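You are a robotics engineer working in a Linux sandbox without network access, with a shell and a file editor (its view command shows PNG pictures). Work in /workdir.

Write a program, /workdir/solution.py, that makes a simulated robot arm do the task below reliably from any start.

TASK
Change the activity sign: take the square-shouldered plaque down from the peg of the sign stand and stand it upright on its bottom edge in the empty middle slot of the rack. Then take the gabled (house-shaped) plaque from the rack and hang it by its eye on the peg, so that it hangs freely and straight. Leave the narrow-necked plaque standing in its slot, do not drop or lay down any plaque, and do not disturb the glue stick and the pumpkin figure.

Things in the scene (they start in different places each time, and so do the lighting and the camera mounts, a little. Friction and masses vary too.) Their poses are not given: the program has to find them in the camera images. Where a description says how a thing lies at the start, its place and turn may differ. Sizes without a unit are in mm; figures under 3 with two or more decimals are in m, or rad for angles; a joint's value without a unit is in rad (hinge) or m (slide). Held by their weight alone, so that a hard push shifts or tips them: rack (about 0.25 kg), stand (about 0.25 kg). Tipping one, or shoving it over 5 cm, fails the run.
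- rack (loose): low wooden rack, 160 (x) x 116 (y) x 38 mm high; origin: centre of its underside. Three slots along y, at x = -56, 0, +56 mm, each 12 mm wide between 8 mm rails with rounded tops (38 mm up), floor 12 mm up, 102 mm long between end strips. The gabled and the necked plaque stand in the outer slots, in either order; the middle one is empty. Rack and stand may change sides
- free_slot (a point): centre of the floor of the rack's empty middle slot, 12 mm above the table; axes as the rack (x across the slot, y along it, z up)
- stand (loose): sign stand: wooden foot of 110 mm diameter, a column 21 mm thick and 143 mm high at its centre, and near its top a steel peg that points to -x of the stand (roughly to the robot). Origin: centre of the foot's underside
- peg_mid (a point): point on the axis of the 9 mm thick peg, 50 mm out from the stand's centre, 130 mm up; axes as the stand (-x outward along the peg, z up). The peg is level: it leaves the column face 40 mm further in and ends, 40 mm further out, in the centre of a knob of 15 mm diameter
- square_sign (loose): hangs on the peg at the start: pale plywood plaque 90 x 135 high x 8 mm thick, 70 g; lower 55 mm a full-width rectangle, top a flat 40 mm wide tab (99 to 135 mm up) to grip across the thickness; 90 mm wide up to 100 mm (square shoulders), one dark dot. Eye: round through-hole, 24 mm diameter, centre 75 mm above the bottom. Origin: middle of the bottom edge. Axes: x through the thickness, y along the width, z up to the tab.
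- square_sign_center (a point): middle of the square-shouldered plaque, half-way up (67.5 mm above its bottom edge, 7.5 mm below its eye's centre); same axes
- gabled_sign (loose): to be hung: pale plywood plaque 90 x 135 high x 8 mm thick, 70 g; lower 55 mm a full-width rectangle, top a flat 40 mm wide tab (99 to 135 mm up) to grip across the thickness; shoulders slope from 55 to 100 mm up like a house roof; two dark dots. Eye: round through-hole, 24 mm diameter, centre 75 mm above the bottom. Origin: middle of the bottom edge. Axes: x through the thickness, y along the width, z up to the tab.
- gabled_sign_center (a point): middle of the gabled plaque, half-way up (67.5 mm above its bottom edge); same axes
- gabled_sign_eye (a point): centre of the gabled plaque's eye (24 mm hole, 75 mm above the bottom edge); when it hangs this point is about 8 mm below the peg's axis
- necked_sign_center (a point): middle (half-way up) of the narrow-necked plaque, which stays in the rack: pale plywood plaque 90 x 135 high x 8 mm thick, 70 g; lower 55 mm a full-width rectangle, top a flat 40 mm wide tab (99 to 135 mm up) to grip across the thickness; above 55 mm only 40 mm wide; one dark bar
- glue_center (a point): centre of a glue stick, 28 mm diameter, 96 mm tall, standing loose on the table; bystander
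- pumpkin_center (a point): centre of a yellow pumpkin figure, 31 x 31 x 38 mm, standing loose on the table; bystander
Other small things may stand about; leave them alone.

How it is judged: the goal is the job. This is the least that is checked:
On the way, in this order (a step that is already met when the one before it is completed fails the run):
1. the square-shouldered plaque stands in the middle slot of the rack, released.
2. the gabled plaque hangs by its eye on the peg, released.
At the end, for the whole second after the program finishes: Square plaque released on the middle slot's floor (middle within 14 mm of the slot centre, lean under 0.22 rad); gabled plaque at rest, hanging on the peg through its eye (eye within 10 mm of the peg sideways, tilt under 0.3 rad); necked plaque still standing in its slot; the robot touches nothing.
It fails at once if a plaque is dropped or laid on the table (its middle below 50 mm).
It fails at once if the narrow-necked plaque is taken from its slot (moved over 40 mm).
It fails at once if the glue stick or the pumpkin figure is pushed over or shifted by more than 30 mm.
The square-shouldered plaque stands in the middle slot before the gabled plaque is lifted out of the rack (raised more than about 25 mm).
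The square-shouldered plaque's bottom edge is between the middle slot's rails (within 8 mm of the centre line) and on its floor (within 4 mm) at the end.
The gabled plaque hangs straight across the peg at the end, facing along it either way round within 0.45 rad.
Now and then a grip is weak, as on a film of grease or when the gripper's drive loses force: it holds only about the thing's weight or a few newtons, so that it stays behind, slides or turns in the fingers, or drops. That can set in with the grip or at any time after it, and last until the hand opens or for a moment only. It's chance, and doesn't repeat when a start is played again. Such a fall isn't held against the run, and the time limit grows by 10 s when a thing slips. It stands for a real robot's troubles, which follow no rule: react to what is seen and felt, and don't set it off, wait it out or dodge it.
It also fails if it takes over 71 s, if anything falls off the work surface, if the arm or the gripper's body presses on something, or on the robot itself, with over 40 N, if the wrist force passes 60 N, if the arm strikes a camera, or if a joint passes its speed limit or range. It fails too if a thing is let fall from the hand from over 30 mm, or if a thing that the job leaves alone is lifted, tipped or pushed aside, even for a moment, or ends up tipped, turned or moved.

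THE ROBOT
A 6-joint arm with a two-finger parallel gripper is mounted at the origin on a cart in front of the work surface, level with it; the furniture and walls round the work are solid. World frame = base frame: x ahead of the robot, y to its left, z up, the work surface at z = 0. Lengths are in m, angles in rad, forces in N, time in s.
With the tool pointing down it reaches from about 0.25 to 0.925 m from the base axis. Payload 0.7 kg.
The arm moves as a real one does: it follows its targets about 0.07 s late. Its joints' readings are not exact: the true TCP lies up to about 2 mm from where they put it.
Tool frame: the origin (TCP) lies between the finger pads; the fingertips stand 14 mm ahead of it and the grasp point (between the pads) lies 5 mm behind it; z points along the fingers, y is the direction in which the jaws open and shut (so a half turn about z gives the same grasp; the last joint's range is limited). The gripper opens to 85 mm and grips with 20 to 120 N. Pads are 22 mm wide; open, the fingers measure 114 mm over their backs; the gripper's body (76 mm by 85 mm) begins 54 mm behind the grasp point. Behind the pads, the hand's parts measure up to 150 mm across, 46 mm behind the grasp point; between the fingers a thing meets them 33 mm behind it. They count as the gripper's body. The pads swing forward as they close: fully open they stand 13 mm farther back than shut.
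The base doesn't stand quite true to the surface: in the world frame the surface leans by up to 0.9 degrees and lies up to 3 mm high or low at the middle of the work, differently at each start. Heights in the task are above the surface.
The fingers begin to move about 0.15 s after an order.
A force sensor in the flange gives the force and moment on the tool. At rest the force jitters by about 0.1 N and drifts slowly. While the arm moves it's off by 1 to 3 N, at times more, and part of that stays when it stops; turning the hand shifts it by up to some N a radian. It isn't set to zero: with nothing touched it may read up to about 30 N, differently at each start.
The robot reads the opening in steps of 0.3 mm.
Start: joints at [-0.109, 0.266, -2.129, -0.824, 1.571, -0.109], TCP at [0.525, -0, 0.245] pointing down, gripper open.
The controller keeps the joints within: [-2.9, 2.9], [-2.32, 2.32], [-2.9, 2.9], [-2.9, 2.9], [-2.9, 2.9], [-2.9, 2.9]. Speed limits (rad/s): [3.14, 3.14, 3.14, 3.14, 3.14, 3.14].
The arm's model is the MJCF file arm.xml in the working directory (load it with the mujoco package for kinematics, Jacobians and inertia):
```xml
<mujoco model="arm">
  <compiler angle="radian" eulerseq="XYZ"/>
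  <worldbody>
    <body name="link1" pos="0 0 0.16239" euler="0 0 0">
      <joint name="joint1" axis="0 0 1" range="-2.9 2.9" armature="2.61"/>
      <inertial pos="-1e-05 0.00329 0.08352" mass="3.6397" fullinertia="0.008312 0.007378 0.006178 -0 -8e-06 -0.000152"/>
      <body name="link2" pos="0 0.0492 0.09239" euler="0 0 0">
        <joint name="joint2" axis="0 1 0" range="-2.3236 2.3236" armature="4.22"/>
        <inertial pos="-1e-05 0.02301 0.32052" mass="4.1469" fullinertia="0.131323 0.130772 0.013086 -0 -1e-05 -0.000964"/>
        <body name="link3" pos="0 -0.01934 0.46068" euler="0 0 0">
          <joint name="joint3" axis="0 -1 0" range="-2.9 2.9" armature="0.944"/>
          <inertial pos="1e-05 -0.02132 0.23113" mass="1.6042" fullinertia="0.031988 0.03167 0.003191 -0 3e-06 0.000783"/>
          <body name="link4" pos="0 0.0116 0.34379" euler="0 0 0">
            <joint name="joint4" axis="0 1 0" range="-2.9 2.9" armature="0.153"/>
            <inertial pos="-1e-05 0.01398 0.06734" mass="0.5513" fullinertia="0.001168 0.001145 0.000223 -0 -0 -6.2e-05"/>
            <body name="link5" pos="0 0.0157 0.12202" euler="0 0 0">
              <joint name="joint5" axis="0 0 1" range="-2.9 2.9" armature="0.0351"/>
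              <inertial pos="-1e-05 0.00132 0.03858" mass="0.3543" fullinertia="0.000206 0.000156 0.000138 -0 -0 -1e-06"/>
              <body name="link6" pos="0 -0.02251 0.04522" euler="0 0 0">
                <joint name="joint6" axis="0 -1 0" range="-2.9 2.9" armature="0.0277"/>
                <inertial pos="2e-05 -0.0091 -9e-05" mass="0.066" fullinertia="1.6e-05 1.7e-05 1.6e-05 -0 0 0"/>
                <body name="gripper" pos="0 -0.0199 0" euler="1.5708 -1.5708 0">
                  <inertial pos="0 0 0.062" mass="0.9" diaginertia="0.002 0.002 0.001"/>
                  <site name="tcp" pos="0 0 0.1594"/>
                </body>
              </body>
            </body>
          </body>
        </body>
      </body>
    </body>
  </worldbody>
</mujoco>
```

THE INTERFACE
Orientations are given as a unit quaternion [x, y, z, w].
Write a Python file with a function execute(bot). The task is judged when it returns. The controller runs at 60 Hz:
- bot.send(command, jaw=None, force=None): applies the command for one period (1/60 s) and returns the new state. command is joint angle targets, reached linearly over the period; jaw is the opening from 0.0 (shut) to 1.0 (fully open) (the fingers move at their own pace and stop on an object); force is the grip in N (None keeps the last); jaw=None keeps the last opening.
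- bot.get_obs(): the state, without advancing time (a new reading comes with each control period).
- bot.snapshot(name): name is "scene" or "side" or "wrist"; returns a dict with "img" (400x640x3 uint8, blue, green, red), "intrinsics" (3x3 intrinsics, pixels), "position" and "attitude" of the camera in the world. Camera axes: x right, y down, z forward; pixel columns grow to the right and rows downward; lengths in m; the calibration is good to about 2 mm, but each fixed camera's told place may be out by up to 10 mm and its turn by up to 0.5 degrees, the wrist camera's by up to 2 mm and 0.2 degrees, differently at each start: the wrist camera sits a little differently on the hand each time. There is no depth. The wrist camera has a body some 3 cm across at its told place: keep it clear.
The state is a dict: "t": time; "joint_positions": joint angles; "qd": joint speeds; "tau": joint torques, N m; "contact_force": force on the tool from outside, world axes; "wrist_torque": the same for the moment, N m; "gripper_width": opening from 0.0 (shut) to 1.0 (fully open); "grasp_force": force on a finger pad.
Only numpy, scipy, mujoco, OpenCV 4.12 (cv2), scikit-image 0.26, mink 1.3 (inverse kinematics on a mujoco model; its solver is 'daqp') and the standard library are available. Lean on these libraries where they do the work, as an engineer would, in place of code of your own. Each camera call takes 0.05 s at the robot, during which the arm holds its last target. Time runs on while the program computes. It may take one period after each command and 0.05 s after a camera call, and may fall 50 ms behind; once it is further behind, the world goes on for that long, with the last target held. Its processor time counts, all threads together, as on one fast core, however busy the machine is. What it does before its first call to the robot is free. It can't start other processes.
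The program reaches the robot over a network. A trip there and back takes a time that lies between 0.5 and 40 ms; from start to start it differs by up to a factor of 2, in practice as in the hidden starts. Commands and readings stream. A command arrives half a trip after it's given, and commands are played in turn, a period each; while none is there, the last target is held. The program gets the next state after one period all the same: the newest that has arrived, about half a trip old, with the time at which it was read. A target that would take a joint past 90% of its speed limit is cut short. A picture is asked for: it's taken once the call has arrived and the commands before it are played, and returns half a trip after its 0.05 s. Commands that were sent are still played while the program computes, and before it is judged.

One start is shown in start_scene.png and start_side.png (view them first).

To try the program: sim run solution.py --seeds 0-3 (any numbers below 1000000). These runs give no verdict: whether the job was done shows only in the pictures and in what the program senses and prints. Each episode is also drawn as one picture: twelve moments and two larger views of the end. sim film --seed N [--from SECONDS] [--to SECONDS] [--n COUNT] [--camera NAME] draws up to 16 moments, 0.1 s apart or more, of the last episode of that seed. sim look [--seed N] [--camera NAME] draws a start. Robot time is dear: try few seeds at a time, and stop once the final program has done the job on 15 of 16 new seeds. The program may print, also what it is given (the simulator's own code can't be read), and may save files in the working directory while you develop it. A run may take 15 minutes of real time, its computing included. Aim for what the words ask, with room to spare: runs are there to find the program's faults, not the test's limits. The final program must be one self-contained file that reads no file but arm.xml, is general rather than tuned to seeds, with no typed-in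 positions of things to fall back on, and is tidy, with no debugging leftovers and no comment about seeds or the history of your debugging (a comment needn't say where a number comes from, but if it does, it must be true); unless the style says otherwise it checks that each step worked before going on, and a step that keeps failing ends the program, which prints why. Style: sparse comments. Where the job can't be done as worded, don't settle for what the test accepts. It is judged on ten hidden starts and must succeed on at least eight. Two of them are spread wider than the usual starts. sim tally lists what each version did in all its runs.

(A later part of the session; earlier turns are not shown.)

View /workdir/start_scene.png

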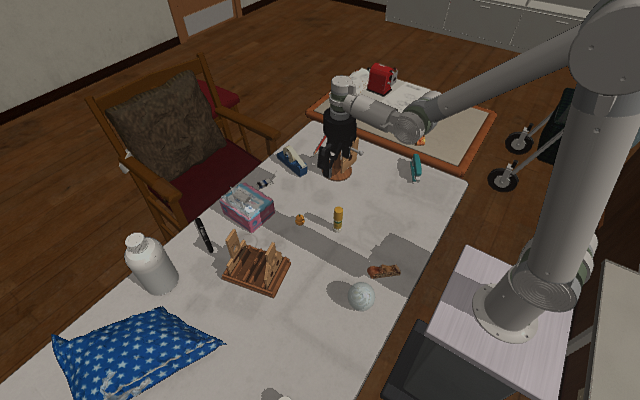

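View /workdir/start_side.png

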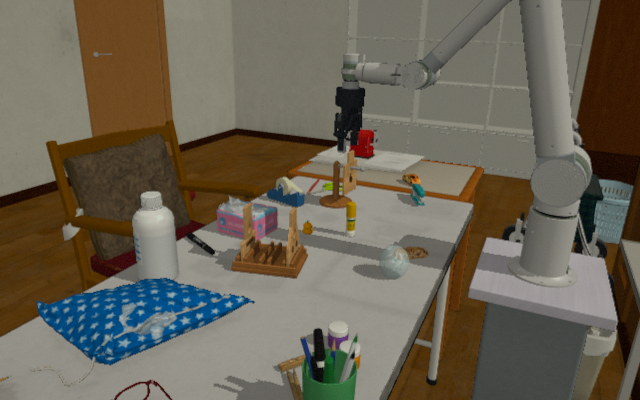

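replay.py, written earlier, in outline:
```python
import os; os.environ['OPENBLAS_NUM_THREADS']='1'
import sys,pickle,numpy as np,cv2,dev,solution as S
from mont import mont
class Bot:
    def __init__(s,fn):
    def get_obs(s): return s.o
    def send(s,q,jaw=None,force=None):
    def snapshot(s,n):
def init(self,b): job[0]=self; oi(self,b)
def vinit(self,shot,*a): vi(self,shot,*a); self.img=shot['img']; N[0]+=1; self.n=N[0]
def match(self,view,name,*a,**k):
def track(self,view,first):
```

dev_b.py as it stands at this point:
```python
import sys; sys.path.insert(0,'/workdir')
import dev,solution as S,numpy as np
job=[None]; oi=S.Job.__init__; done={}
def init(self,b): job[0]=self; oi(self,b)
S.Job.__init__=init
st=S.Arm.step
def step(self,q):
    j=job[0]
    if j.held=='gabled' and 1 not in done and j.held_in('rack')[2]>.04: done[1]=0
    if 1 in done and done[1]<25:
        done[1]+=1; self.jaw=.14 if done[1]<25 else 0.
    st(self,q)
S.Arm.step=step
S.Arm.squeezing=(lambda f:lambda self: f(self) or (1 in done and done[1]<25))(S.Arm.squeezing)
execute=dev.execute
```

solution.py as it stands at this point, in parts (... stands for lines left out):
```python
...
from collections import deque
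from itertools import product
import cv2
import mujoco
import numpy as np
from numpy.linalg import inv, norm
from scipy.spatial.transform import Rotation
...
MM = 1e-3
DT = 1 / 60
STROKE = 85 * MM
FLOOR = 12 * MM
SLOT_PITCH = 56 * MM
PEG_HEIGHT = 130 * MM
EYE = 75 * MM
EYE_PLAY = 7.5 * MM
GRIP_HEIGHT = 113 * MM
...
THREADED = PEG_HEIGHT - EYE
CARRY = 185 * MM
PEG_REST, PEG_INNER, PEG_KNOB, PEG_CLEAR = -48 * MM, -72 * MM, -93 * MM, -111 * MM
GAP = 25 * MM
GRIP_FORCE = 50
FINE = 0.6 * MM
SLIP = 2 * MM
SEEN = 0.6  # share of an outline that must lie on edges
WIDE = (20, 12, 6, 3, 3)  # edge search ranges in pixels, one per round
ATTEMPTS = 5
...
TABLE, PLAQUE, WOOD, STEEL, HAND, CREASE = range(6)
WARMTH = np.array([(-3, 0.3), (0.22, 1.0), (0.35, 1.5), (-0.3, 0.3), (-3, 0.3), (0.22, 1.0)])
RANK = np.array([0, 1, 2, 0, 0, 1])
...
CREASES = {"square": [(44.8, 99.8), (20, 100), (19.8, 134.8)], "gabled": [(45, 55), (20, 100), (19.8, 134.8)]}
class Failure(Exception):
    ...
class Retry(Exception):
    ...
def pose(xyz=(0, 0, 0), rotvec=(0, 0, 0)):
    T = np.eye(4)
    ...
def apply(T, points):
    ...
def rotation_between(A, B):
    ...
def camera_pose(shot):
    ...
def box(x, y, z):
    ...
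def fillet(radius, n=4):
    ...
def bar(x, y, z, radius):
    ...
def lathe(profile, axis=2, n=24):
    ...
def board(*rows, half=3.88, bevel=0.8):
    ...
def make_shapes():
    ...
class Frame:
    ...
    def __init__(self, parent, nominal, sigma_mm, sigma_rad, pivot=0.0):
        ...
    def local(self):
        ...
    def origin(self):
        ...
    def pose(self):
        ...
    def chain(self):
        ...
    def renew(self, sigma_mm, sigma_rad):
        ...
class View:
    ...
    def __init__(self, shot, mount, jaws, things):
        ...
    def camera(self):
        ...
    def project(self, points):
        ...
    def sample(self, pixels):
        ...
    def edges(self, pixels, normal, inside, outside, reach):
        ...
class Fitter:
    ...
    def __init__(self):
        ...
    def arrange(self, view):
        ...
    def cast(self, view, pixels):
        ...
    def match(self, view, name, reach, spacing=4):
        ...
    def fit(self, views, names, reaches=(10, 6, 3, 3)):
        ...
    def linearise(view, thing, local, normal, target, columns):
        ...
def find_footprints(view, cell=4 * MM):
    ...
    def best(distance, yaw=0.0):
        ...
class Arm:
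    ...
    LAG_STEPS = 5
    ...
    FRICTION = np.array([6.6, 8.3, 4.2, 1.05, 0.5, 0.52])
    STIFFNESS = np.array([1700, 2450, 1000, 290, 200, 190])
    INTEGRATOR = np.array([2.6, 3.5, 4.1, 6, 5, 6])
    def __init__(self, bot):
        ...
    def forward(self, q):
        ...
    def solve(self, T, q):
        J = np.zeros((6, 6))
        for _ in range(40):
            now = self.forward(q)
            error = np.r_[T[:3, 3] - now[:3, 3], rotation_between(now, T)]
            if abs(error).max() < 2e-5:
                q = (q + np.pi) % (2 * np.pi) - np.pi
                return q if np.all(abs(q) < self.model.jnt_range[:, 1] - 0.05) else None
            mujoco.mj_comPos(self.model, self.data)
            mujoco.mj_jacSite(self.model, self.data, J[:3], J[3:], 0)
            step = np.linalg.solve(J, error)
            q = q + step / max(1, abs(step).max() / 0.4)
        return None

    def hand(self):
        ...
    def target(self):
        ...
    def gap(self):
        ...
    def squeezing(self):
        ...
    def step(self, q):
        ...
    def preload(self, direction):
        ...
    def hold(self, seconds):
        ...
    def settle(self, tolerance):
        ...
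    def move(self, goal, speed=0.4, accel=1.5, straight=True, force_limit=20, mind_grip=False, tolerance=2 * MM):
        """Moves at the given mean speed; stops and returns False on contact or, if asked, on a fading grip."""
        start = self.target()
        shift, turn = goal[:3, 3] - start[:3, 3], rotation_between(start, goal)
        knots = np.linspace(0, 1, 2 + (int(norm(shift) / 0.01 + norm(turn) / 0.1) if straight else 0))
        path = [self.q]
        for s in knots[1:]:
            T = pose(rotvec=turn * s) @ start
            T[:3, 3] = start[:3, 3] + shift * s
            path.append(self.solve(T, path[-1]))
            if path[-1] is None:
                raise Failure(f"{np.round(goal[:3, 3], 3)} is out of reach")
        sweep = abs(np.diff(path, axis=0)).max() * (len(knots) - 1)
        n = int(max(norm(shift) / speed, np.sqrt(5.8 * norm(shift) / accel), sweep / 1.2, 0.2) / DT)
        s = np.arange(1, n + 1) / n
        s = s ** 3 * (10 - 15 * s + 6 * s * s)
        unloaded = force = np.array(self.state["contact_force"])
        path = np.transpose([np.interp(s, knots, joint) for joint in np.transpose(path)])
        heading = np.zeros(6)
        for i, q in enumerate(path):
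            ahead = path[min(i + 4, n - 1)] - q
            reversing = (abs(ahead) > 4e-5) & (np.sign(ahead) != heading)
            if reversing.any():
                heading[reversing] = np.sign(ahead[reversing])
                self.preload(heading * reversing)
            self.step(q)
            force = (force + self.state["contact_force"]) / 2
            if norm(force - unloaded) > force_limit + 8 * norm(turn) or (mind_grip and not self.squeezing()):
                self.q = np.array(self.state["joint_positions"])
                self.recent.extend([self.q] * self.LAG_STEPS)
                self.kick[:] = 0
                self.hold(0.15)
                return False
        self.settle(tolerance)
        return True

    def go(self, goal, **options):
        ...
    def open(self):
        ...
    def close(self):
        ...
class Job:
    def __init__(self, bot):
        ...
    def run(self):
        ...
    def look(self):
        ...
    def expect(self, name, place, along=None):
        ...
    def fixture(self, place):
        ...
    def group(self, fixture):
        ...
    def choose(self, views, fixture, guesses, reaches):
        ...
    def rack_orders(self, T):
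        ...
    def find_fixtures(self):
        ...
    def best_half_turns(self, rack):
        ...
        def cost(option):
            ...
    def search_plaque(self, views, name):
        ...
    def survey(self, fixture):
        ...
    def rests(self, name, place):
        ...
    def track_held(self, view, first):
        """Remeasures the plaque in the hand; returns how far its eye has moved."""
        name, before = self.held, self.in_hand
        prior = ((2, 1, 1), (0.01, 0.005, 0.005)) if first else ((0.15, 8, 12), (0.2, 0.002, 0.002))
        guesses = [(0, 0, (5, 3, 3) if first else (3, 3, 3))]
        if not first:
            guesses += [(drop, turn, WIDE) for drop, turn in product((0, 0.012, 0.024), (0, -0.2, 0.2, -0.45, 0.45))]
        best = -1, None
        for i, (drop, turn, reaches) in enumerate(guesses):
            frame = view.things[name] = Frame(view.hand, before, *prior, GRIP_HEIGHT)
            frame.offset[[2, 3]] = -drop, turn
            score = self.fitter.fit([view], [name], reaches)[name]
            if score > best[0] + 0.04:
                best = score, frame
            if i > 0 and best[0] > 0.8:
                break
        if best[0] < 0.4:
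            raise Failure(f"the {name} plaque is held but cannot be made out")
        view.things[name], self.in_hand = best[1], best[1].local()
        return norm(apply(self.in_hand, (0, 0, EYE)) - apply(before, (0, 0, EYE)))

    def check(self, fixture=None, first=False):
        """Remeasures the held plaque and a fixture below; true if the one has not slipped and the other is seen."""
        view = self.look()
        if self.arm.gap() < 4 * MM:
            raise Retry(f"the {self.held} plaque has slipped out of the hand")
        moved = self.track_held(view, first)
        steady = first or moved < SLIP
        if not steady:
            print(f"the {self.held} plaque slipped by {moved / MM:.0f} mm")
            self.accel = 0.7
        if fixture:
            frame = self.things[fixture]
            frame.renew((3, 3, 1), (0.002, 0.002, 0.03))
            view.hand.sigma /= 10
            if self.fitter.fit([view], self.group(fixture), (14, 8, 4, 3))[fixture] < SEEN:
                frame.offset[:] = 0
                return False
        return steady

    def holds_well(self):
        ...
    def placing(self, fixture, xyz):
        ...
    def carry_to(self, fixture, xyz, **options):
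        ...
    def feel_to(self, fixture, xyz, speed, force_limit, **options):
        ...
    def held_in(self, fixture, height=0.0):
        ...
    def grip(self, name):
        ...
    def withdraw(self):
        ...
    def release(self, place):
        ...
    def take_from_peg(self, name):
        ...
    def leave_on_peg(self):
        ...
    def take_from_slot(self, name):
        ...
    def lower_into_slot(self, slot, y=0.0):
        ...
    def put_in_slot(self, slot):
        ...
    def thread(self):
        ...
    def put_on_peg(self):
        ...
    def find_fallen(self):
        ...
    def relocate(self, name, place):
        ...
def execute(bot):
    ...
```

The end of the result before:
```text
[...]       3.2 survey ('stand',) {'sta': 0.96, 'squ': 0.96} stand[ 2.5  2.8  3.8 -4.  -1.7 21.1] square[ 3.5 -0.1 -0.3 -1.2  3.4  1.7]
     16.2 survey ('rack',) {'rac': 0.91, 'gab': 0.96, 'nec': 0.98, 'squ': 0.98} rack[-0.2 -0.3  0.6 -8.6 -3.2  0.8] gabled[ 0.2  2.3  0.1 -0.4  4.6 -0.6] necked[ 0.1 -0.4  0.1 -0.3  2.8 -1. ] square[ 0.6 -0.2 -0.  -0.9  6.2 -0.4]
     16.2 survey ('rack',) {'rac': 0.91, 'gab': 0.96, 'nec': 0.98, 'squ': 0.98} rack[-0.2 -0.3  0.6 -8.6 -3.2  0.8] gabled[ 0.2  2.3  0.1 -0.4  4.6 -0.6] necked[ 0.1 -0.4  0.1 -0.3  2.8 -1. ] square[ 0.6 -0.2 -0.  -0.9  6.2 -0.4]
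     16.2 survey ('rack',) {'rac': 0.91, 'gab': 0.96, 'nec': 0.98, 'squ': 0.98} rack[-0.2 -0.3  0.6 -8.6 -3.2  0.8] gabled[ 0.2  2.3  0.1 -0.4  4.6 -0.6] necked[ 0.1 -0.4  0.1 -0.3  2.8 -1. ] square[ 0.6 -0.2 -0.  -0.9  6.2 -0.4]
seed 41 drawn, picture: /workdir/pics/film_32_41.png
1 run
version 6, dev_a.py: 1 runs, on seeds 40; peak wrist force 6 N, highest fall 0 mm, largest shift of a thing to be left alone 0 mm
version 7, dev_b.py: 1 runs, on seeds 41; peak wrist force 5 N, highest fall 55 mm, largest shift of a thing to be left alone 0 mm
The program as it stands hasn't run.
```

```bash
cd /workdir; python - <<'E'
import pickle,numpy as np,collect
l,o=pickle.load(open('data/r_1799219048333.pkl','rb'))
for q,j,s in l[-200::8]: print(round(s['t'],2),round(j,2),(collect.fk(s['joint_positions'])[0]*1e3).round(0),round(s['grasp_force'],1),round(s['gripper_width']*85,1))
E
```

View /workdir/pics/film_32_41.png

```text
17.19 0.29 [535. 255. 187.] 0.0 25.1
17.32 0.29 [551. 255. 183.] 0.0 25.1
17.51 0.29 [552. 255. 183.] 0.0 25.1
17.64 0.29 [552. 255. 183.] 0.0 25.1
17.77 0.29 [552. 254. 174.] 0.0 25.1
17.91 0.29 [552. 254. 155.] 0.0 25.1
18.04 0.29 [552. 254. 136.] 0.0 25.1
18.18 0.29 [552. 254. 125.] 0.0 25.1
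18.31 0.29 [552. 254. 124.] 0.0 25.1
18.44 0.0 [552. 254. 124.] 0.0 25.1
18.57 0.0 [552. 254. 124.] 0.0 11.6
18.71 0.0 [552. 254. 124.] 50.1 7.2
18.89 0.0 [552. 254. 124.] 49.8 7.2
19.02 0.0 [552. 254. 124.] 49.8 7.2
19.16 0.0 [552. 254. 127.] 49.6 7.2
19.29 0.0 [552. 254. 132.] 49.6 7.2
19.43 0.0 [551. 254. 138.] 49.6 7.2
19.56 0.0 [551. 254. 142.] 49.6 7.2
19.69 0.0 [551. 254. 143.] 49.6 7.2
19.88 0.0 [551. 254. 143.] 49.6 7.2
20.01 0.0 [551. 254. 144.] 49.6 7.2
20.14 0.14 [551. 254. 162.] 49.6 7.2
20.27 0.14 [551. 255. 198.] 0.0 10.6
20.41 0.14 [551. 256. 241.] 0.0 11.9
20.54 0.0 [551. 256. 277.] 0.0 11.9
```

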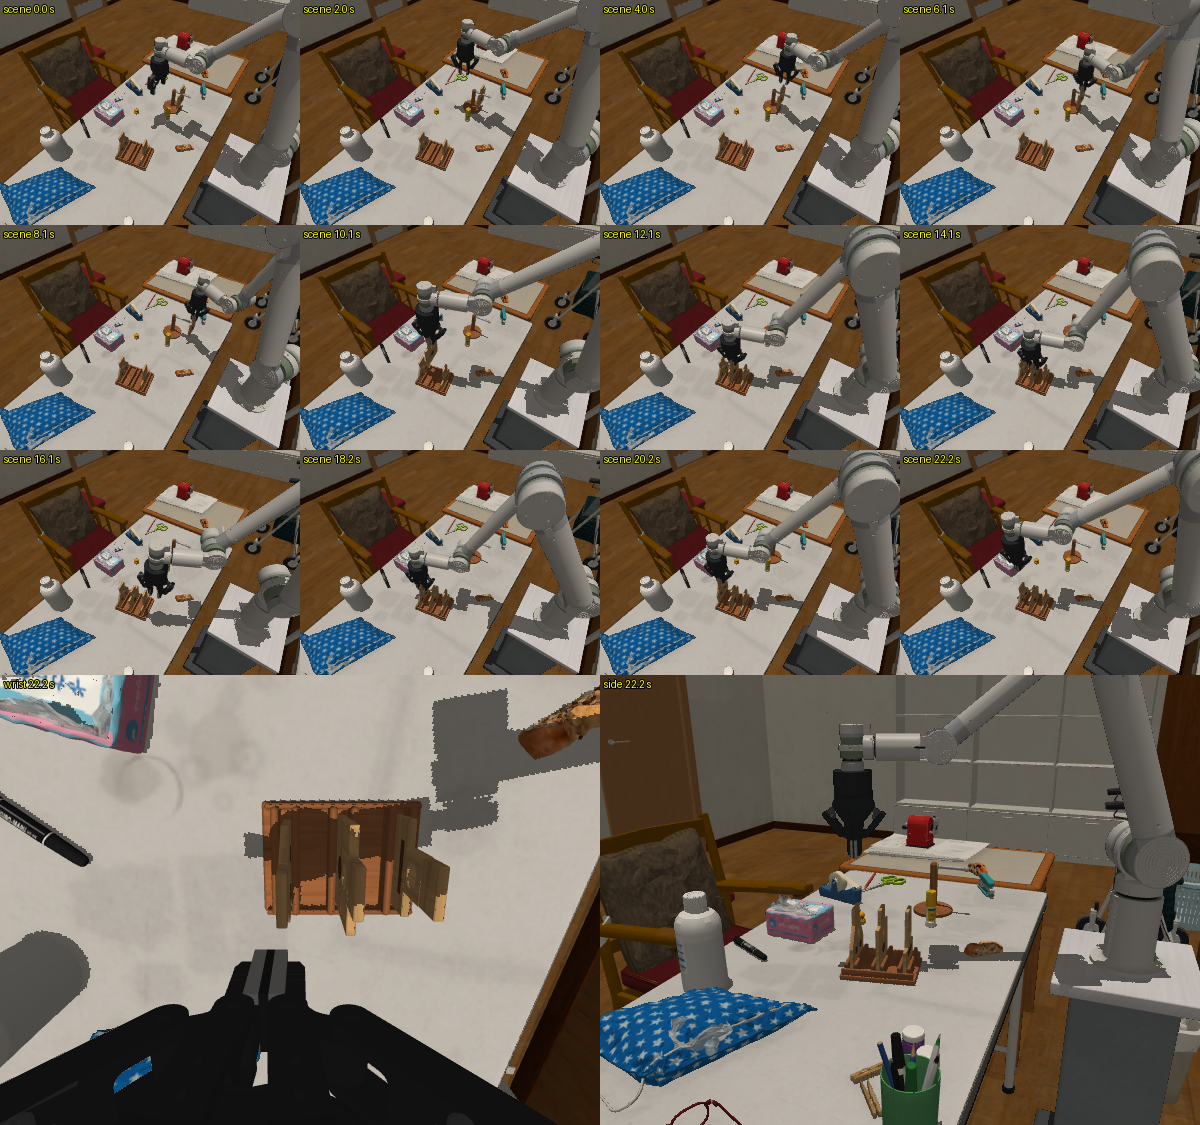

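```bash
cd /workdir; python - <<'E'
s=open('solution.py').read()
def rep(a,b):
    global s
    assert s.count(a)==1,(s.count(a),a)
    s=s.replace(a,b)
rep('''            if norm(force - unloaded) > force_limit + 8 * norm(turn) or (mind_grip and not self.squeezing()):
                self.q = np.array(self.state["joint_positions"])
                self.recent.extend([self.q] * self.LAG_STEPS)
                self.kick[:] = 0
''','''            contact = norm(force - unloaded) > force_limit + 8 * norm(turn)
            if contact:
                self.q = np.array(self.state["joint_positions"])
                self.recent.extend([self.q] * self.LAG_STEPS)
                self.kick[:] = 0
            if contact or (mind_grip and not self.squeezing()):
''')
rep('''returns how far its eye has moved."""''','''returns how far its eye has moved, or None if it is not seen."""''')
rep('''            raise Failure(f"the {name} plaque is held but cannot be made out")
''','''            return None
''')
rep('''        view = self.look()
        if self.arm.gap() < 4 * MM:
            raise Retry(f"the {self.held} plaque has slipped out of the hand")
        moved = self.track_held(view, first)
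''','''        for _ in range(3):
            view = self.look()
            if self.arm.gap() < 4 * MM:
                raise Retry(f"the {self.held} plaque has slipped out of the hand")
            moved = self.track_held(view, first)
            if moved is not None:
                break
            self.arm.hold(0.3)
        else:
            raise Failure(f"the {self.held} plaque is held but cannot be made out")
''')
open('solution.py','w').write(s)
E
cat > t10.py <<'E'
from replay import *
import glob
ff=S.Job.find_fixtures; seen=set(); ch=S.Job.choose; sc={}
def choose(self,*a): r=ch(self,*a); sc.update(r); return r
S.Job.choose=choose
def f(self):
    ff(self); v=DR[N[0]][0]; T=self.things['stand'].pose(); R=self.things['rack'].pose(); key=tuple(T[:2,3].round(2))
    if key not in seen:
        seen.add(key); x,y=np.mgrid[.25:.8:.002,-.3:.3:.002]; c,w,_=v.sample(v.project(np.dstack([x,y,np.full(x.shape,.096)])))
        m=((w>1.4)&(c[...,1]/c[...,2]>.7)).astype(np.float32); k=np.argmax(cv2.GaussianBlur(m*c[...,2],(0,0),5)); g=S.apply(np.linalg.inv(T),(x.flat[k],y.flat[k],0))*1e3
        cl=np.hypot(max(-117-g[0],g[0]+20,0),max(abs(g[1])-45,0))-14
        print('stand',T[:2,3]*1e3,round(np.arctan2(T[1,0],T[0,0]),2),'rack',R[:2,3]*1e3,round(np.arctan(R[1,0]/R[0,0]),2),'glue',g[:2],'clear %.0f'%cl,{k[:3]:round(float(a),2) for k,a in sc.items()})
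    raise S.Failure('')
S.Job.find_fixtures=f
for fn in sorted(glob.glob('data/r_*'))[1:]: S.execute(Bot(fn))
E
python t10.py | grep -v stopped; sim run dev_b.py --seeds 41 | grep -v "grip (" | cut -c1-160
```

```text
stand [ 604.1 -217.1] -0.28 rack [571.6 277.2] -0.25 glue [-159.9  167.9] clear 116 {'sta': 0.94, 'squ': 0.95, 'rac': 0.88, 'gab': 0.96, 'nec': 0.96}
stand [473.5 268.5] -0.05 rack [ 578.1 -112.8] 0.26 glue [  -1.3 -256.8] clear 199 {'sta': 0.96, 'squ': 0.97, 'rac': 0.86, 'gab': 0.72, 'nec': 0.88}
stand [468.7 226.7] -0.25 rack [ 522.2 -144.1] -0.14 glue [  67.5 -210.5] clear 173 {'sta': 0.91, 'squ': 0.95, 'rac': 0.81, 'gab': 0.97, 'nec': 0.86}
stand [438.5 224.3] -0.19 rack [ 464.2 -180. ] 0.04 glue [ 113.5 -204.8] clear 194 {'sta': 0.95, 'squ': 0.87, 'rac': 0.8, 'gab': 0.96, 'nec': 0.97}
stand [ 606.7 -112.3] -0.21 rack [541.6 309.9] -0.25 glue [-167.8   83. ] clear 49 {'sta': 0.89, 'squ': 0.95, 'rac': 0.84, 'gab': 0.93, 'nec': 0.98}
stand [ 554.1 -221.7] -0.11 rack [557.5 202.8] -0.08 glue [-96.8 236.5] clear 177 {'sta': 0.97, 'squ': 0.98, 'rac': 0.91, 'gab': 0.94, 'nec': 0.95}
stand [512.1 114.2] 0.2 rack [493.3 -90.6] -0.16 glue [-19.9 -98.2] clear 39 {'sta': 0.99, 'squ': 1.0, 'rac': 0.84, 'gab': 0.58, 'nec': 0.89}
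stand [ 520.9 -307.4] -0.09 rack [456.1 206.6] 0.16 glue [-52.6 340. ] clear 281 {'sta': 0.92, 'squ': 0.68, 'rac': 0.86, 'gab': 0.77, 'nec': 0.94}
stand [619.5 181.8] 0.24 rack [ 550.6 -152. ] 0.16 glue [ -23.  -490.8] clear 432 {'sta': 0.94, 'squ': 0.84, 'rac': 0.86, 'gab': 0.75, 'nec': 0.93}
stand [589.1 304.4] -0.23 rack [ 464.4 -164.3] -0.2 glue [ -16.1 -365.8] clear 307 {'sta': 0.98, 'squ': 0.98, 'rac': 0.94, 'gab': 0.82, 'nec': 0.92}
stand [ 503.7 -144.2] 0.2 rack [539.7  99.6] -0.22 glue [-46.7 167.2] clear 108 {'sta': 0.97, 'squ': 0.99, 'rac': 0.86, 'gab': 0.78, 'nec': 0.98}
stand [ 482.7 -281.6] -0.26 rack [521.5 116. ] -0.29 glue [-84.1 244.1] clear 185 {'sta': 0.93, 'squ': 0.95, 'rac': 0.82, 'gab': 0.86, 'nec': 0.93}
stand [651.1 308.8] 0.13 rack [ 492.5 -127.7] 0.21 glue [ -55.7 -300.2] clear 241 {'sta': 0.97, 'squ': 0.95, 'rac': 0.86, 'gab': 0.92, 'nec': 0.9}
stand [606.2 281.1] -0.3 rack [ 546.  -289.1] -0.15 glue [ -20.4 -340.4] clear 281 {'sta': 0.93, 'squ': 0.98, 'rac': 0.94, 'gab': 0.92, 'nec': 0.84}
stand [535.2  87.4] 0.18 rack [ 591.  -177.6] 0.09 glue [-105.5  -72. ] clear 13 {'sta': 0.96, 'squ': 0.92, 'rac': 0.87, 'gab': 0.89, 'nec': 0.97}
stand [ 498.3 -122.6] -0.25 rack [507.  245.6] -0.25 glue [ -0.5 120.3] clear 64 {'sta': 0.88, 'squ': 0.97, 'rac': 0.85, 'gab': 0.98, 'nec': 0.98}
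stand [ 572.  -251.4] -0.19 rack [579.2 273.4] -0.24 glue [-118.8  217. ] clear 158 {'sta': 0.95, 'squ': 0.92, 'rac': 0.83, 'gab': 0.94, 'nec': 0.98}
stand [520.5 143.2] 0.27 rack [ 604.6 -190.6] 0.01 glue [-109.5 -168. ] clear 109 {'sta': 0.95, 'squ': 0.92, 'rac': 0.95, 'gab': 0.89, 'nec': 0.84}
stand [579.3 152.4] -0.24 rack [ 528.3 -146.6] -0.01 glue [ -84.7 -219.4] clear 160 {'sta': 0.93, 'squ': 0.96, 'rac': 0.85, 'gab': 0.94, 'nec': 0.81}
stand [ 582.4 -187.7] 0.16 rack [552.3  68.1] -0.09 glue [-126.7  217.2] clear 159 {'sta': 0.96, 'squ': 0.98, 'rac': 0.88, 'gab': 0.9, 'nec': 0.76}
stand [ 556.5 -311.8] -0.22 rack [490.2 215.2] 0.13 glue [-139.8  296.5] clear 239 {'sta': 0.95, 'squ': 0.78, 'rac': 0.82, 'gab': 0.92, 'nec': 0.96}
stand [544.1 286.2] -0.17 rack [ 586.5 -242.3] -0.11 glue [ -40.5 -267.2] clear 208 {'sta': 0.93, 'squ': 0.98, 'rac': 0.87, 'gab': 0.92, 'nec': 0.9}
stand [ 446.9 -227.7] 0.24 rack [504.3 347.4] -0.28 glue [ 83.8 158.2] clear 140 {'sta': 0.99, 'squ': 1.0, 'rac': 0.91, 'gab': 0.97, 'nec': 0.93}
stand [ 553.7 -188. ] -0.1 rack [549.1 317.1] -0.14 glue [-164.8  211.1] clear 159 {'sta': 0.95, 'squ': 0.97, 'rac': 0.7, 'gab': 0.9, 'nec': 0.95}
stand [ 557.  -188.5] -0.26 rack [505.7 141.5] 0.06 glue [-91.9 172.8] clear 114 {'sta': 0.91, 'squ': 0.95, 'rac': 0.86, 'gab': 0.97, 'nec': 0.91}
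stand [583.3 202.1] -0.19 rack [ 618.4 -222.8] -0.03 glue [-126.5 -224.6] clear 166 {'sta': 0.97, 'squ': 0.99, 'rac': 0.91, 'gab': 0.84, 'nec': 0.95}
stand [585. 172.] -0.11 rack [ 514.1 -236.1] -0.27 glue [ -56.  -199.2] clear 140 {'sta': 0.97, 'squ': 0.95, 'rac': 0.83, 'gab': 0.92, 'nec': 0.84}
stand [ 502.3 -151.2] 0.03 rack [497.7 239.3] 0.19 glue [-14.5 109.7] clear 51 {'sta': 0.92, 'squ': 0.98, 'rac': 0.87, 'gab': 0.87, 'nec': 0.96}
seed 41: ran (42.34 s, 1.72 s of it while the program computed)
  peaks (forces smoothed over 0.04 s; joint_speed as a share of its limit): {'wrist_N': 5.39, 'joint_speed': 0.7}
  printed:
    data/r_1799219113686.pkl
    the gabled plaque has slipped out of the hand
    the gabled plaque is not where it was
    done
      1.0 find_fixtures () {'rac': 0.87, 'gab': 0.87, 'nec': 0.96} stand[  -2.    -0.7    0.   -11.1    0.3 -215.6] square[ 3.2  0.1 -0.  -8.2 -0.1 20.4] rack[-
      3.2 survey ('stand',) {'sta': 0.96, 'squ': 0.96} stand[ 2.5  2.8  3.8 -4.  -1.7 21.1] square[ 3.5 -0.1 -0.3 -1.2  3.4  1.7]
     16.2 survey ('rack',) {'rac': 0.91, 'gab': 0.96, 'nec': 0.98, 'squ': 0.98} rack[-0.2 -0.3  0.6 -8.6 -3.2  0.8] gabled[ 0.2  2.3  0.1 -0.4  4.6 -0.6] necked
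     16.2 survey ('rack',) {'rac': 0.91, 'gab': 0.96, 'nec': 0.98, 'squ': 0.98} rack[-0.2 -0.3  0.6 -8.6 -3.2  0.8] gabled[ 0.2  2.3  0.1 -0.4  4.6 -0.6] necked
     16.2 survey ('rack',) {'rac': 0.91, 'gab': 0.96, 'nec': 0.98, 'squ': 0.98} rack[-0.2 -0.3  0.6 -8.6 -3.2  0.8] gabled[ 0.2  2.3  0.1 -0.4  4.6 -0.6] necked
     24.0 survey ('rack',) {'rac': 0.92, 'nec': 0.98, 'squ': 0.98, 'gab': 0.72} rack[ 0.7 -0.1 -0.6 -1.6  5.2  1.1] necked[-0.2 -0.6  0.1  0.1 -4.8 -0.3] square
     25.6 survey ('rack',) {'rac': 0.92, 'nec': 0.98, 'squ': 0.98, 'gab': 0.65} rack[-0.  -0.1 -0.1 -0.8 -0.5  0.1] necked[-0.3 -0.6  0.1  0.2 -3.7 -0.8] square
     25.6 survey ('rack',) {'rac': 0.92, 'nec': 0.98, 'squ': 0.98, 'gab': 0.65} rack[-0.  -0.1 -0.1 -0.8 -0.5  0.1] necked[-0.3 -0.6  0.1  0.2 -3.7 -0.8] square
     28.1 survey ('rack',) {'rac': 0.91, 'nec': 0.98, 'squ': 0.98, 'gab': 0.69} rack[ 0.2 -0.5  0.5 -0.  -9.7  0.5] necked[-0.1 -0.6  0.1  0.1  9.1 -1.9] square
     40.9 survey ('stand',) {'sta': 0.97, 'gab': 0.97} stand[-1.  -0.3  0.2 -2.2  0.7 -1.3] gabled[ 0.6 -0.2 -0.2  1.2  4.1  1.2]
     40.9 survey ('stand',) {'sta': 0.97, 'gab': 0.97} stand[-1.  -0.3  0.2 -2.2  0.7 -1.3] gabled[ 0.6 -0.2 -0.2  1.2  4.1  1.2]
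seed 41 drawn, picture: /workdir/pics/film_33_41.png
1 run
```

```bash
cd /workdir; sed -n '1,55p;325,800p' solution.py; awk 'length>120{print FILENAME": "FNR" "length}' solution.py; python -m pyflakes solution.py 2>/dev/null
```

```text
"""Change the activity sign: square plaque from the peg to the rack, gabled plaque from the rack to the peg.

Poses come from fitting outline models to wrist-camera pictures; a held plaque is tracked the same way.
"""
from collections import deque
from itertools import product

import cv2
import mujoco
import numpy as np
from numpy.linalg import inv, norm
from scipy.spatial.transform import Rotation

cv2.setNumThreads(1)

MM = 1e-3
DT = 1 / 60
STROKE = 85 * MM

FLOOR = 12 * MM
SLOT_PITCH = 56 * MM
PEG_HEIGHT = 130 * MM
EYE = 75 * MM
EYE_PLAY = 7.5 * MM
GRIP_HEIGHT = 113 * MM

# Heights of a held plaque's bottom edge, and its places along the peg.
THREADED = PEG_HEIGHT - EYE
CARRY = 185 * MM
PEG_REST, PEG_INNER, PEG_KNOB, PEG_CLEAR = -48 * MM, -72 * MM, -93 * MM, -111 * MM

GAP = 25 * MM
GRIP_FORCE = 50
FINE = 0.6 * MM
SLIP = 2 * MM
SEEN = 0.6  # share of an outline that must lie on edges
WIDE = (20, 12, 6, 3, 3)  # edge search ranges in pixels, one per round
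ATTEMPTS = 5

# Materials, the range of their warmth (log of red over blue, white-balanced), and their order by it.
TABLE, PLAQUE, WOOD, STEEL, HAND, CREASE = range(6)
WARMTH = np.array([(-3, 0.3), (0.22, 1.0), (0.35, 1.5), (-0.3, 0.3), (-3, 0.3), (0.22, 1.0)])
RANK = np.array([0, 1, 2, 0, 0, 1])
# Corners of a plaque's profile, (y, z) in mm, that show as lines across its edge when it is held.
CREASES = {"square": [(44.8, 99.8), (20, 100), (19.8, 134.8)], "gabled": [(45, 55), (20, 100), (19.8, 134.8)]}


class Failure(Exception):
    """The job cannot go on."""


class Retry(Exception):
    """A transfer broke off but can be tried again."""


               for a in np.radians(np.arange(-90, 90, 7.5)))
    from_rack = np.hypot(x - rack[1], y - rack[2])
    wood[tone < np.percentile(tone[from_rack < 0.05], 70) - 0.3] *= 0.5
    wood[from_rack < 0.09] = 0
    foot = best(np.hypot(u, v) - 0.055)
    return [pose((px, py, 0), (0, 0, yaw)) for _, px, py, yaw in (rack, foot)]


class Arm:
    """Smooth tool moves, with an outer position loop and a feed-forward kick against joint friction."""

    LAG_STEPS = 5
    # Identified from logged torques: friction (N m), servo stiffness (N m/rad), integrator rate (1/s).
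    FRICTION = np.array([6.6, 8.3, 4.2, 1.05, 0.5, 0.52])
    STIFFNESS = np.array([1700, 2450, 1000, 290, 200, 190])
    INTEGRATOR = np.array([2.6, 3.5, 4.1, 6, 5, 6])

    def __init__(self, bot):
        self.bot = bot
        self.model = mujoco.MjModel.from_xml_path("arm.xml")
        self.data = mujoco.MjData(self.model)
        self.state = bot.get_obs()
        self.q = np.array(self.state["joint_positions"])
        self.recent = deque([self.q] * self.LAG_STEPS, self.LAG_STEPS)
        self.trim, self.kick = np.zeros(6), np.zeros(6)
        self.jaw = 1.0

    def forward(self, q):
        self.data.qpos[:] = q
        mujoco.mj_kinematics(self.model, self.data)
        T = np.eye(4)
        T[:3, :3], T[:3, 3] = self.data.site_xmat[0].reshape(3, 3), self.data.site_xpos[0]
        return T

    def solve(self, T, q):
        J = np.zeros((6, 6))
        for _ in range(40):
            now = self.forward(q)
            error = np.r_[T[:3, 3] - now[:3, 3], rotation_between(now, T)]
            if abs(error).max() < 2e-5:
                q = (q + np.pi) % (2 * np.pi) - np.pi
                return q if np.all(abs(q) < self.model.jnt_range[:, 1] - 0.05) else None
            mujoco.mj_comPos(self.model, self.data)
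            mujoco.mj_jacSite(self.model, self.data, J[:3], J[3:], 0)
            step = np.linalg.solve(J, error)
            q = q + step / max(1, abs(step).max() / 0.4)
        return None

    def hand(self):
        return self.forward(self.state["joint_positions"])

    def target(self):
        return self.forward(self.q)

    def gap(self):
        return self.state["gripper_width"] * STROKE

    def squeezing(self):
        return self.state["grasp_force"] > GRIP_FORCE / 2

    def step(self, q):
        error = np.clip(self.recent[0] - self.state["joint_positions"], -0.006, 0.006)
        self.trim += 0.35 * (error - self.trim)
        self.q = q
        self.recent.append(q)
        self.state = self.bot.send(q + self.trim + self.kick, self.jaw, GRIP_FORCE)
        self.kick *= 1 - self.INTEGRATOR * DT

    def preload(self, direction):
        """Brings the joints with a non-zero direction to the verge of sliding that way."""
        self.data.qpos[:] = self.state["joint_positions"]
        mujoco.mj_forward(self.model, self.data)
        load = np.clip(self.state["tau"] - self.data.qfrc_bias, -self.FRICTION, self.FRICTION)
        self.kick += np.maximum(0.85 * self.FRICTION - direction * load, 0) * direction / self.STIFFNESS

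    def hold(self, seconds):
        for _ in range(round(seconds / DT)):
            self.step(self.q)

    def settle(self, tolerance):
        self.hold(0.1)
        for _ in range(30):
            if abs(np.array(self.state["qd"])).max() < 0.02 and norm((self.hand() - self.target())[:3, 3]) < tolerance:
                return
            self.step(self.q)

    def move(self, goal, speed=0.4, accel=1.5, straight=True, force_limit=20, mind_grip=False, tolerance=2 * MM):
        """Moves at the given mean speed; stops and returns False on contact or, if asked, on a fading grip."""
        start = self.target()
        shift, turn = goal[:3, 3] - start[:3, 3], rotation_between(start, goal)
        knots = np.linspace(0, 1, 2 + (int(norm(shift) / 0.01 + norm(turn) / 0.1) if straight else 0))
        path = [self.q]
        for s in knots[1:]:
            T = pose(rotvec=turn * s) @ start
            T[:3, 3] = start[:3, 3] + shift * s
            path.append(self.solve(T, path[-1]))
            if path[-1] is None:
                raise Failure(f"{np.round(goal[:3, 3], 3)} is out of reach")
        sweep = abs(np.diff(path, axis=0)).max() * (len(knots) - 1)
        n = int(max(norm(shift) / speed, np.sqrt(5.8 * norm(shift) / accel), sweep / 1.2, 0.2) / DT)
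        s = np.arange(1, n + 1) / n
        s = s ** 3 * (10 - 15 * s + 6 * s * s)
        unloaded = force = np.array(self.state["contact_force"])
        path = np.transpose([np.interp(s, knots, joint) for joint in np.transpose(path)])
        heading = np.zeros(6)
        for i, q in enumerate(path):
            ahead = path[min(i + 4, n - 1)] - q
            reversing = (abs(ahead) > 4e-5) & (np.sign(ahead) != heading)
            if reversing.any():
                heading[reversing] = np.sign(ahead[reversing])
                self.preload(heading * reversing)
            self.step(q)
            force = (force + self.state["contact_force"]) / 2
            contact = norm(force - unloaded) > force_limit + 8 * norm(turn)
            if contact:
                self.q = np.array(self.state["joint_positions"])
                self.recent.extend([self.q] * self.LAG_STEPS)
                self.kick[:] = 0
            if contact or (mind_grip and not self.squeezing()):
                self.hold(0.15)
                return False
        self.settle(tolerance)
        return True

    def go(self, goal, **options):
        if not self.move(goal, **options):
            raise Failure("the hand ran into something")

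    def open(self):
        """Opens a little first, so that the pads steady a plaque while it settles."""
        for gap, wait in ((11 * MM, 0.2), (GAP, 0.05)):
            self.jaw = gap / STROKE
            for _ in range(90):
                self.step(self.q)
                if self.gap() > gap - 1.5 * MM:
                    break
            else:
                raise Failure("the fingers do not open")
            self.hold(wait)

    def close(self):
        self.jaw = 0.0
        for _ in range(50):
            self.step(self.q)
            if self.squeezing():
                break
        self.hold(0.15)


class Job:
    def __init__(self, bot):
        self.bot, self.fitter = bot, Fitter()
        self.arm = Arm(bot)
        self.mount = inv(self.arm.hand()) @ camera_pose(bot.snapshot("wrist"))
        self.things = {}  # frames of the rack, the stand and the plaques at rest
        self.places = {}  # where each plaque rests or was taken from: "peg", or its slot's x in the rack
        self.surveys = {}  # views of a fixture taken since it was last touched
        self.grasp = pose((0, 0, GRIP_HEIGHT), np.pi * np.sqrt([0.5, 0.5, 0]))  # hand in a plaque's frame
        self.order_known = False
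        self.held = self.in_hand = None
        self.accel = 1.5

    def run(self):
        self.find_fixtures()
        self.relocate("square", 0.0)
        self.relocate("gabled", "peg")

    # Perception

    def look(self):
        jaws = inv(self.grasp)[1, 3] + np.array([-0.5, 0.5]) * self.arm.gap()
        return View(self.bot.snapshot("wrist"), self.mount, jaws, self.things)

    def expect(self, name, place, along=None):
        self.places[name] = place
        if place == "peg":
            x = PEG_REST if along is None else np.clip(along, -80 * MM, -20 * MM)
            nominal = pose((x, 0, THREADED - EYE_PLAY))
            self.things[name] = Frame(self.things["stand"], nominal, (20, 1.5, 0.5), (0.05, 0.05, 0.2), EYE)
        else:
            nominal = pose((place, np.clip(along or 0, -6 * MM, 6 * MM), FLOOR))
            self.things[name] = Frame(self.things["rack"], nominal, (2, 6, 0.3), (0.003, 0.08, 0.03))

    def fixture(self, place):
        return "stand" if place == "peg" else "rack"

    def group(self, fixture):
        """The fixture, then the plaques that rest on it."""
        return [fixture] + [name for name, frame in self.things.items() if frame.parent is self.things[fixture]]

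    def choose(self, views, fixture, guesses, reaches):
        """Keeps the best-fitting guess, given as the fixture's pose and its plaques' (name, place, along)."""
        results = []
        for T, plaques in guesses:
            self.things[fixture] = Frame(None, T, (30, 30, 3), (0.008, 0.008, 1))
            for plaque in plaques:
                self.expect(*plaque)
            for view in views:
                view.things, view.hand.offset = dict(self.things), np.zeros(6)
            scores = self.fitter.fit(views, self.group(fixture), reaches)
            results.append((sum(scores.values()), scores, dict(self.things), dict(self.places)))
        _, scores, self.things, self.places = max(results, key=lambda result: result[0])
        for view in views:
            view.things = dict(self.things)
        return scores

    def rack_orders(self, T):
        return [(T, [("gabled", x), ("necked", -x)]) for x in (-SLOT_PITCH, SLOT_PITCH)]

    def find_fixtures(self):
        self.arm.jaw = GAP / STROKE
        start = self.arm.target()
        for shift in ((0.05, 0, 0.17), (0.13, 0.08, 0.22), (0.0, -0.08, 0.22)):
            self.arm.go(pose(shift) @ start)
            self.things, views = {}, [self.look()]
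            rack, foot = find_footprints(views[0])
            guesses = [(foot @ pose(rotvec=(0, 0, yaw)), [("square", "peg")]) for yaw in np.arange(-1, 1.1, 0.25)]
            scores = self.choose(views, "stand", guesses, (14, 10, 6, 3))
            self.grasp, rack = self.best_half_turns(rack)
            scores.update(self.choose(views, "rack", self.rack_orders(rack), (10, 6, 3, 3)))
            if min(scores[name] for name in ("rack", "stand", "square")) > 0.45:
                return
        raise Failure("the rack and the stand were not found")

    def best_half_turns(self, rack):
        """The grasp and the rack's frame may each be turned half round; picks what suits the last joint."""
        def cost(option):
            grasp, frame = option
            poses = [T @ pose((0, 0, CARRY)) @ grasp for T in (self.things["stand"].pose(), frame)]
            joints = [self.arm.solve(T, self.arm.q) for T in poses]
            a, b = [9 if q is None else q[5] for q in joints]
            extreme = max(abs(a), abs(b))
            return abs(a - b) + 0.3 * extreme + 20 * max(0, extreme - 2.45)

        half = pose(rotvec=(0, 0, np.pi))
        return min(product((self.grasp, half @ self.grasp), (rack, rack @ half)), key=cost)

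    def search_plaque(self, views, name):
        """Restarts a plaque's fit from other places along the peg, or other leans in its slot."""
        frame, group = self.things[name], self.group(self.fixture(self.places[name]))
        axis, unit = (0, 8 * MM) if self.places[name] == "peg" else (4, 0.05)
        results = []
        for k in (0, -1, 1, -2, 2, -3, 3):
            frame.offset = k * unit * np.eye(6)[axis]
            results.append((self.fitter.fit(views, group, (8, 5, 3))[name], frame.offset.copy()))
            if results[-1][0] > 0.9:
                break
        frame.offset = max(results, key=lambda result: result[0])[1]

    def survey(self, fixture):
        """Measures a fixture and its plaques from two sides."""
        if fixture in self.surveys:
            return self.surveys[fixture][1]
        frame, goals = self.things[fixture], []
        for x, z in ((-0.15, 0.135), (0.03, 0.135)) if fixture == "stand" else ((-0.12, 0.125), (0.1, 0.125)):
            T = frame.pose() @ pose((x, 0, z)) @ self.grasp @ pose((-0.04, 0, 0))
            T[:2, 3] *= max(1, 0.3 / norm(T[:2, 3]))
            goals.append(T)
        goals.sort(key=lambda T: norm((T - self.arm.target())[:3, 3]))
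        views = []
        for T in goals:
            self.arm.go(T, straight=False, accel=2.5)
            views.append(self.look())
        frame.renew((10, 10, 3), (0.008, 0.008, 0.3))
        if fixture == "rack" and not self.order_known:
            square = [("square", 0.0)] * ("square" in self.group("rack"))
            self.choose(views, "rack", [(T, order + square) for T, order in self.rack_orders(frame.pose())], WIDE)
            self.order_known = True
        scores = self.fitter.fit(views, self.group(fixture), WIDE)
        for name in self.group(fixture)[1:]:
            if scores[name] < 0.8:
                self.search_plaque(views, name)
                scores = self.fitter.fit(views, self.group(fixture), (4, 3))
        if scores[fixture] < SEEN:
            raise Failure(f"the {fixture} is not where it was")
        self.surveys[fixture] = views, scores
        return scores

    def rests(self, name, place):
        if self.places[name] != place:
            return False
        fixture = self.fixture(place)
        if self.survey(fixture)[name] < 0.75:  # it may still have been rocking
            del self.surveys[fixture]
        if self.survey(fixture)[name] < SEEN:
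            return False
        offset = abs(self.things[name].offset)
        if place == "peg":
            return offset[1] < 5 * MM and offset[2] < 3 * MM and max(offset[3:5]) < 0.15 and offset[5] < 0.3
        return offset[0] < 4 * MM and offset[1] < 9 * MM and offset[2] < 3 * MM and offset[4] < 0.2

    def track_held(self, view, first):
        """Remeasures the plaque in the hand; returns how far its eye has moved, or None if it is not seen."""
        name, before = self.held, self.in_hand
        prior = ((2, 1, 1), (0.01, 0.005, 0.005)) if first else ((0.15, 8, 12), (0.2, 0.002, 0.002))
        guesses = [(0, 0, (5, 3, 3) if first else (3, 3, 3))]
        if not first:
            guesses += [(drop, turn, WIDE) for drop, turn in product((0, 0.012, 0.024), (0, -0.2, 0.2, -0.45, 0.45))]
        best = -1, None
        for i, (drop, turn, reaches) in enumerate(guesses):
            frame = view.things[name] = Frame(view.hand, before, *prior, GRIP_HEIGHT)
            frame.offset[[2, 3]] = -drop, turn
            score = self.fitter.fit([view], [name], reaches)[name]
            if score > best[0] + 0.04:
                best = score, frame
            if i > 0 and best[0] > 0.8:
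                break
        if best[0] < 0.4:
            return None
        view.things[name], self.in_hand = best[1], best[1].local()
        return norm(apply(self.in_hand, (0, 0, EYE)) - apply(before, (0, 0, EYE)))

    def check(self, fixture=None, first=False):
        """Remeasures the held plaque and a fixture below; true if the one has not slipped and the other is seen."""
        for _ in range(3):
            view = self.look()
            if self.arm.gap() < 4 * MM:
                raise Retry(f"the {self.held} plaque has slipped out of the hand")
            moved = self.track_held(view, first)
            if moved is not None:
                break
            self.arm.hold(0.3)
        else:
            raise Failure(f"the {self.held} plaque is held but cannot be made out")
        steady = first or moved < SLIP
        if not steady:
            print(f"the {self.held} plaque slipped by {moved / MM:.0f} mm")
            self.accel = 0.7
        if fixture:
            frame = self.things[fixture]
            frame.renew((3, 3, 1), (0.002, 0.002, 0.03))
            view.hand.sigma /= 10
            if self.fitter.fit([view], self.group(fixture), (14, 8, 4, 3))[fixture] < SEEN:
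                frame.offset[:] = 0
                return False
        return steady

    def holds_well(self):
        return self.check() and self.arm.squeezing()

    # Manipulation

    def placing(self, fixture, xyz):
        return self.things[fixture].pose() @ pose(xyz) @ inv(self.in_hand)

    def carry_to(self, fixture, xyz, **options):
        self.arm.go(self.placing(fixture, xyz), accel=self.accel, **options)

    def feel_to(self, fixture, xyz, speed, force_limit, **options):
        return self.arm.move(self.placing(fixture, xyz), speed, self.accel, force_limit=force_limit, **options)

    def held_in(self, fixture, height=0.0):
        return apply(inv(self.things[fixture].pose()) @ self.arm.hand() @ self.in_hand, (0, 0, height))

    def grip(self, name):
        fixture = self.fixture(self.places[name])
        self.survey(fixture)
        views, _ = self.surveys.pop(fixture)
        self.arm.go(self.things[name].pose() @ pose((0, 0, 0.06)) @ self.grasp)
        views.append(self.look())
        views[-1].hand.sigma /= 10
        if self.fitter.fit(views, self.group(fixture), (4, 3))[name] < SEEN:
            raise Retry(f"the {name} plaque is not where it was")
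        goal = self.things[name].pose() @ self.grasp
        if not self.arm.move(goal, speed=0.08, force_limit=6, tolerance=FINE):
            self.withdraw()
            raise Retry(f"the fingers struck the {name} plaque")
        self.arm.close()
        self.held, self.in_hand = name, inv(self.arm.hand()) @ self.things.pop(name).pose()
        self.accel = 1.5
        self.check(first=True)
        # The pads centre the plaque, so any offset seen across it is the camera's own error.
        self.grasp = pose((-(self.grasp @ self.in_hand)[0, 3], 0, 0)) @ self.grasp

    def withdraw(self):
        self.arm.go(self.arm.target() @ pose((0, 0, -0.075)), speed=0.15)

    def release(self, place):
        fixture = self.fixture(place)
        self.expect(self.held, place, self.held_in(fixture)[0 if place == "peg" else 1])
        self.surveys.pop(fixture, None)
        self.held = None
        self.arm.open()
        self.withdraw()

    def take_from_peg(self, name):
        self.grip(name)
        start = self.held_in("stand")[0]
        for x, speed, force_limit in ((start, 0.02, 20), (min(start, PEG_INNER), 0.05, 4)):
            arrived = self.feel_to("stand", (x, 0, THREADED), speed, force_limit, mind_grip=True, tolerance=FINE)
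            if not (arrived and self.holds_well()):
                self.release("peg")
                raise Retry(f"the {name} plaque did not follow the hand along the peg")
        if not self.feel_to("stand", (PEG_CLEAR, 0, THREADED), 0.05, 4, mind_grip=True):
            if self.held_in("stand")[0] > PEG_KNOB:
                self.check()
                self.leave_on_peg()
                raise Retry(f"the {name} plaque did not come over the knob")
            self.carry_to("stand", (PEG_CLEAR, 0, THREADED), speed=0.05)
        self.check("stand")
        self.carry_to("stand", (PEG_CLEAR, 0, CARRY))

    def leave_on_peg(self):
        if not any(self.feel_to("stand", (PEG_REST, 0, THREADED), 0.05, 4) for _ in range(3)):
            raise Failure(f"the {self.held} plaque sticks on the peg")
        if self.holds_well():
            self.feel_to("stand", (PEG_REST, 0, THREADED - EYE_PLAY + 2 * MM), 0.015, 2.5)
        self.release("peg")

    def take_from_slot(self, name):
        self.grip(name)
        slot, y = self.places[name], self.held_in("rack")[1]
        lifted = self.feel_to("rack", (slot, y, FLOOR + 19 * MM), 0.022, 20, mind_grip=True, tolerance=FINE)
        if not (lifted and self.holds_well() and self.feel_to("rack", (slot, y, CARRY), 0.17, 10, mind_grip=True)):
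            self.lower_into_slot(slot, y)
            raise Retry(f"the {name} plaque did not follow the hand out of its slot")

    def lower_into_slot(self, slot, y=0.0):
        for _ in range(ATTEMPTS):
            self.check()
            height = self.held_in("rack")[2] - FLOOR
            if height < 20 * MM:
                if height > 5 * MM:
                    self.feel_to("rack", (slot, y, FLOOR + 3 * MM), 0.03, 3)
                self.feel_to("rack", (slot, y, FLOOR - 2 * MM), 0.007, 2.5)
                return self.release(slot)
            self.carry_to("rack", (slot, y, 52 * MM), speed=0.2)
            if self.check("rack"):
                self.feel_to("rack", (slot, y, 44 * MM), 0.03, 4, tolerance=FINE)
                self.feel_to("rack", (slot, y, FLOOR + 3 * MM), 0.032, 4)
        raise Failure(f"the {self.held} plaque does not go into its slot")

    def put_in_slot(self, slot):
        self.carry_to("rack", (slot, 0, CARRY), straight=False)
        self.check("rack")
        self.lower_into_slot(slot)

    def thread(self):
        """Slides the eye over the knob, just far enough to see whether it went on."""
        knob = (-0.09, 0, PEG_HEIGHT)
        self.carry_to("stand", (PEG_CLEAR + 5 * MM, 0, THREADED), speed=0.03, tolerance=FINE)
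        before = apply(self.things["stand"].pose(), knob)
        self.feel_to("stand", (PEG_KNOB, 0, THREADED), 0.025, 3)
        if not any(self.check("stand") for _ in range(2)):
            return False
        pushed = norm(apply(self.things["stand"].pose(), knob) - before)
        x, y, z = self.held_in("stand", EYE)
        return pushed < 3.5 * MM and x > PEG_KNOB - 3 * MM and np.hypot(y, z - PEG_HEIGHT) < 6 * MM

    def put_on_peg(self):
        self.carry_to("stand", (PEG_CLEAR - 2 * MM, 0, CARRY), straight=False)
        self.check("stand")
        for _ in range(ATTEMPTS):
            self.carry_to("stand", (PEG_CLEAR - 2 * MM, 0, THREADED), speed=0.2)
            if self.check("stand") and self.thread():
                return self.leave_on_peg()
        name = self.held
        self.carry_to("stand", (PEG_CLEAR - 2 * MM, 0, THREADED), speed=0.05)
        self.carry_to("stand", (PEG_CLEAR - 2 * MM, 0, CARRY))
        self.put_in_slot(self.places[name])
        raise Retry(f"the {name} plaque did not go onto the peg and is back in the rack")

    def find_fallen(self):
        """Looks for a plaque that slipped out, on the peg or in the slot that the hand was over."""
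        name = self.held
        near_stand = norm(self.held_in("stand")[:2]) < norm(self.held_in("rack")[:2])
        place = "peg" if near_stand else 0.0 if name == "square" else self.places[name]
        self.release(place)
        if not self.rests(name, place):
            raise Failure(f"the {name} plaque has fallen where it cannot be taken up by its tab")

    def relocate(self, name, place):
        for _ in range(ATTEMPTS):
            try:
                if self.places[name] == "peg":
                    self.take_from_peg(name)
solution.py: 255 128
solution.py: 257 125
solution.py: 283 121
solution.py: 324 121
```

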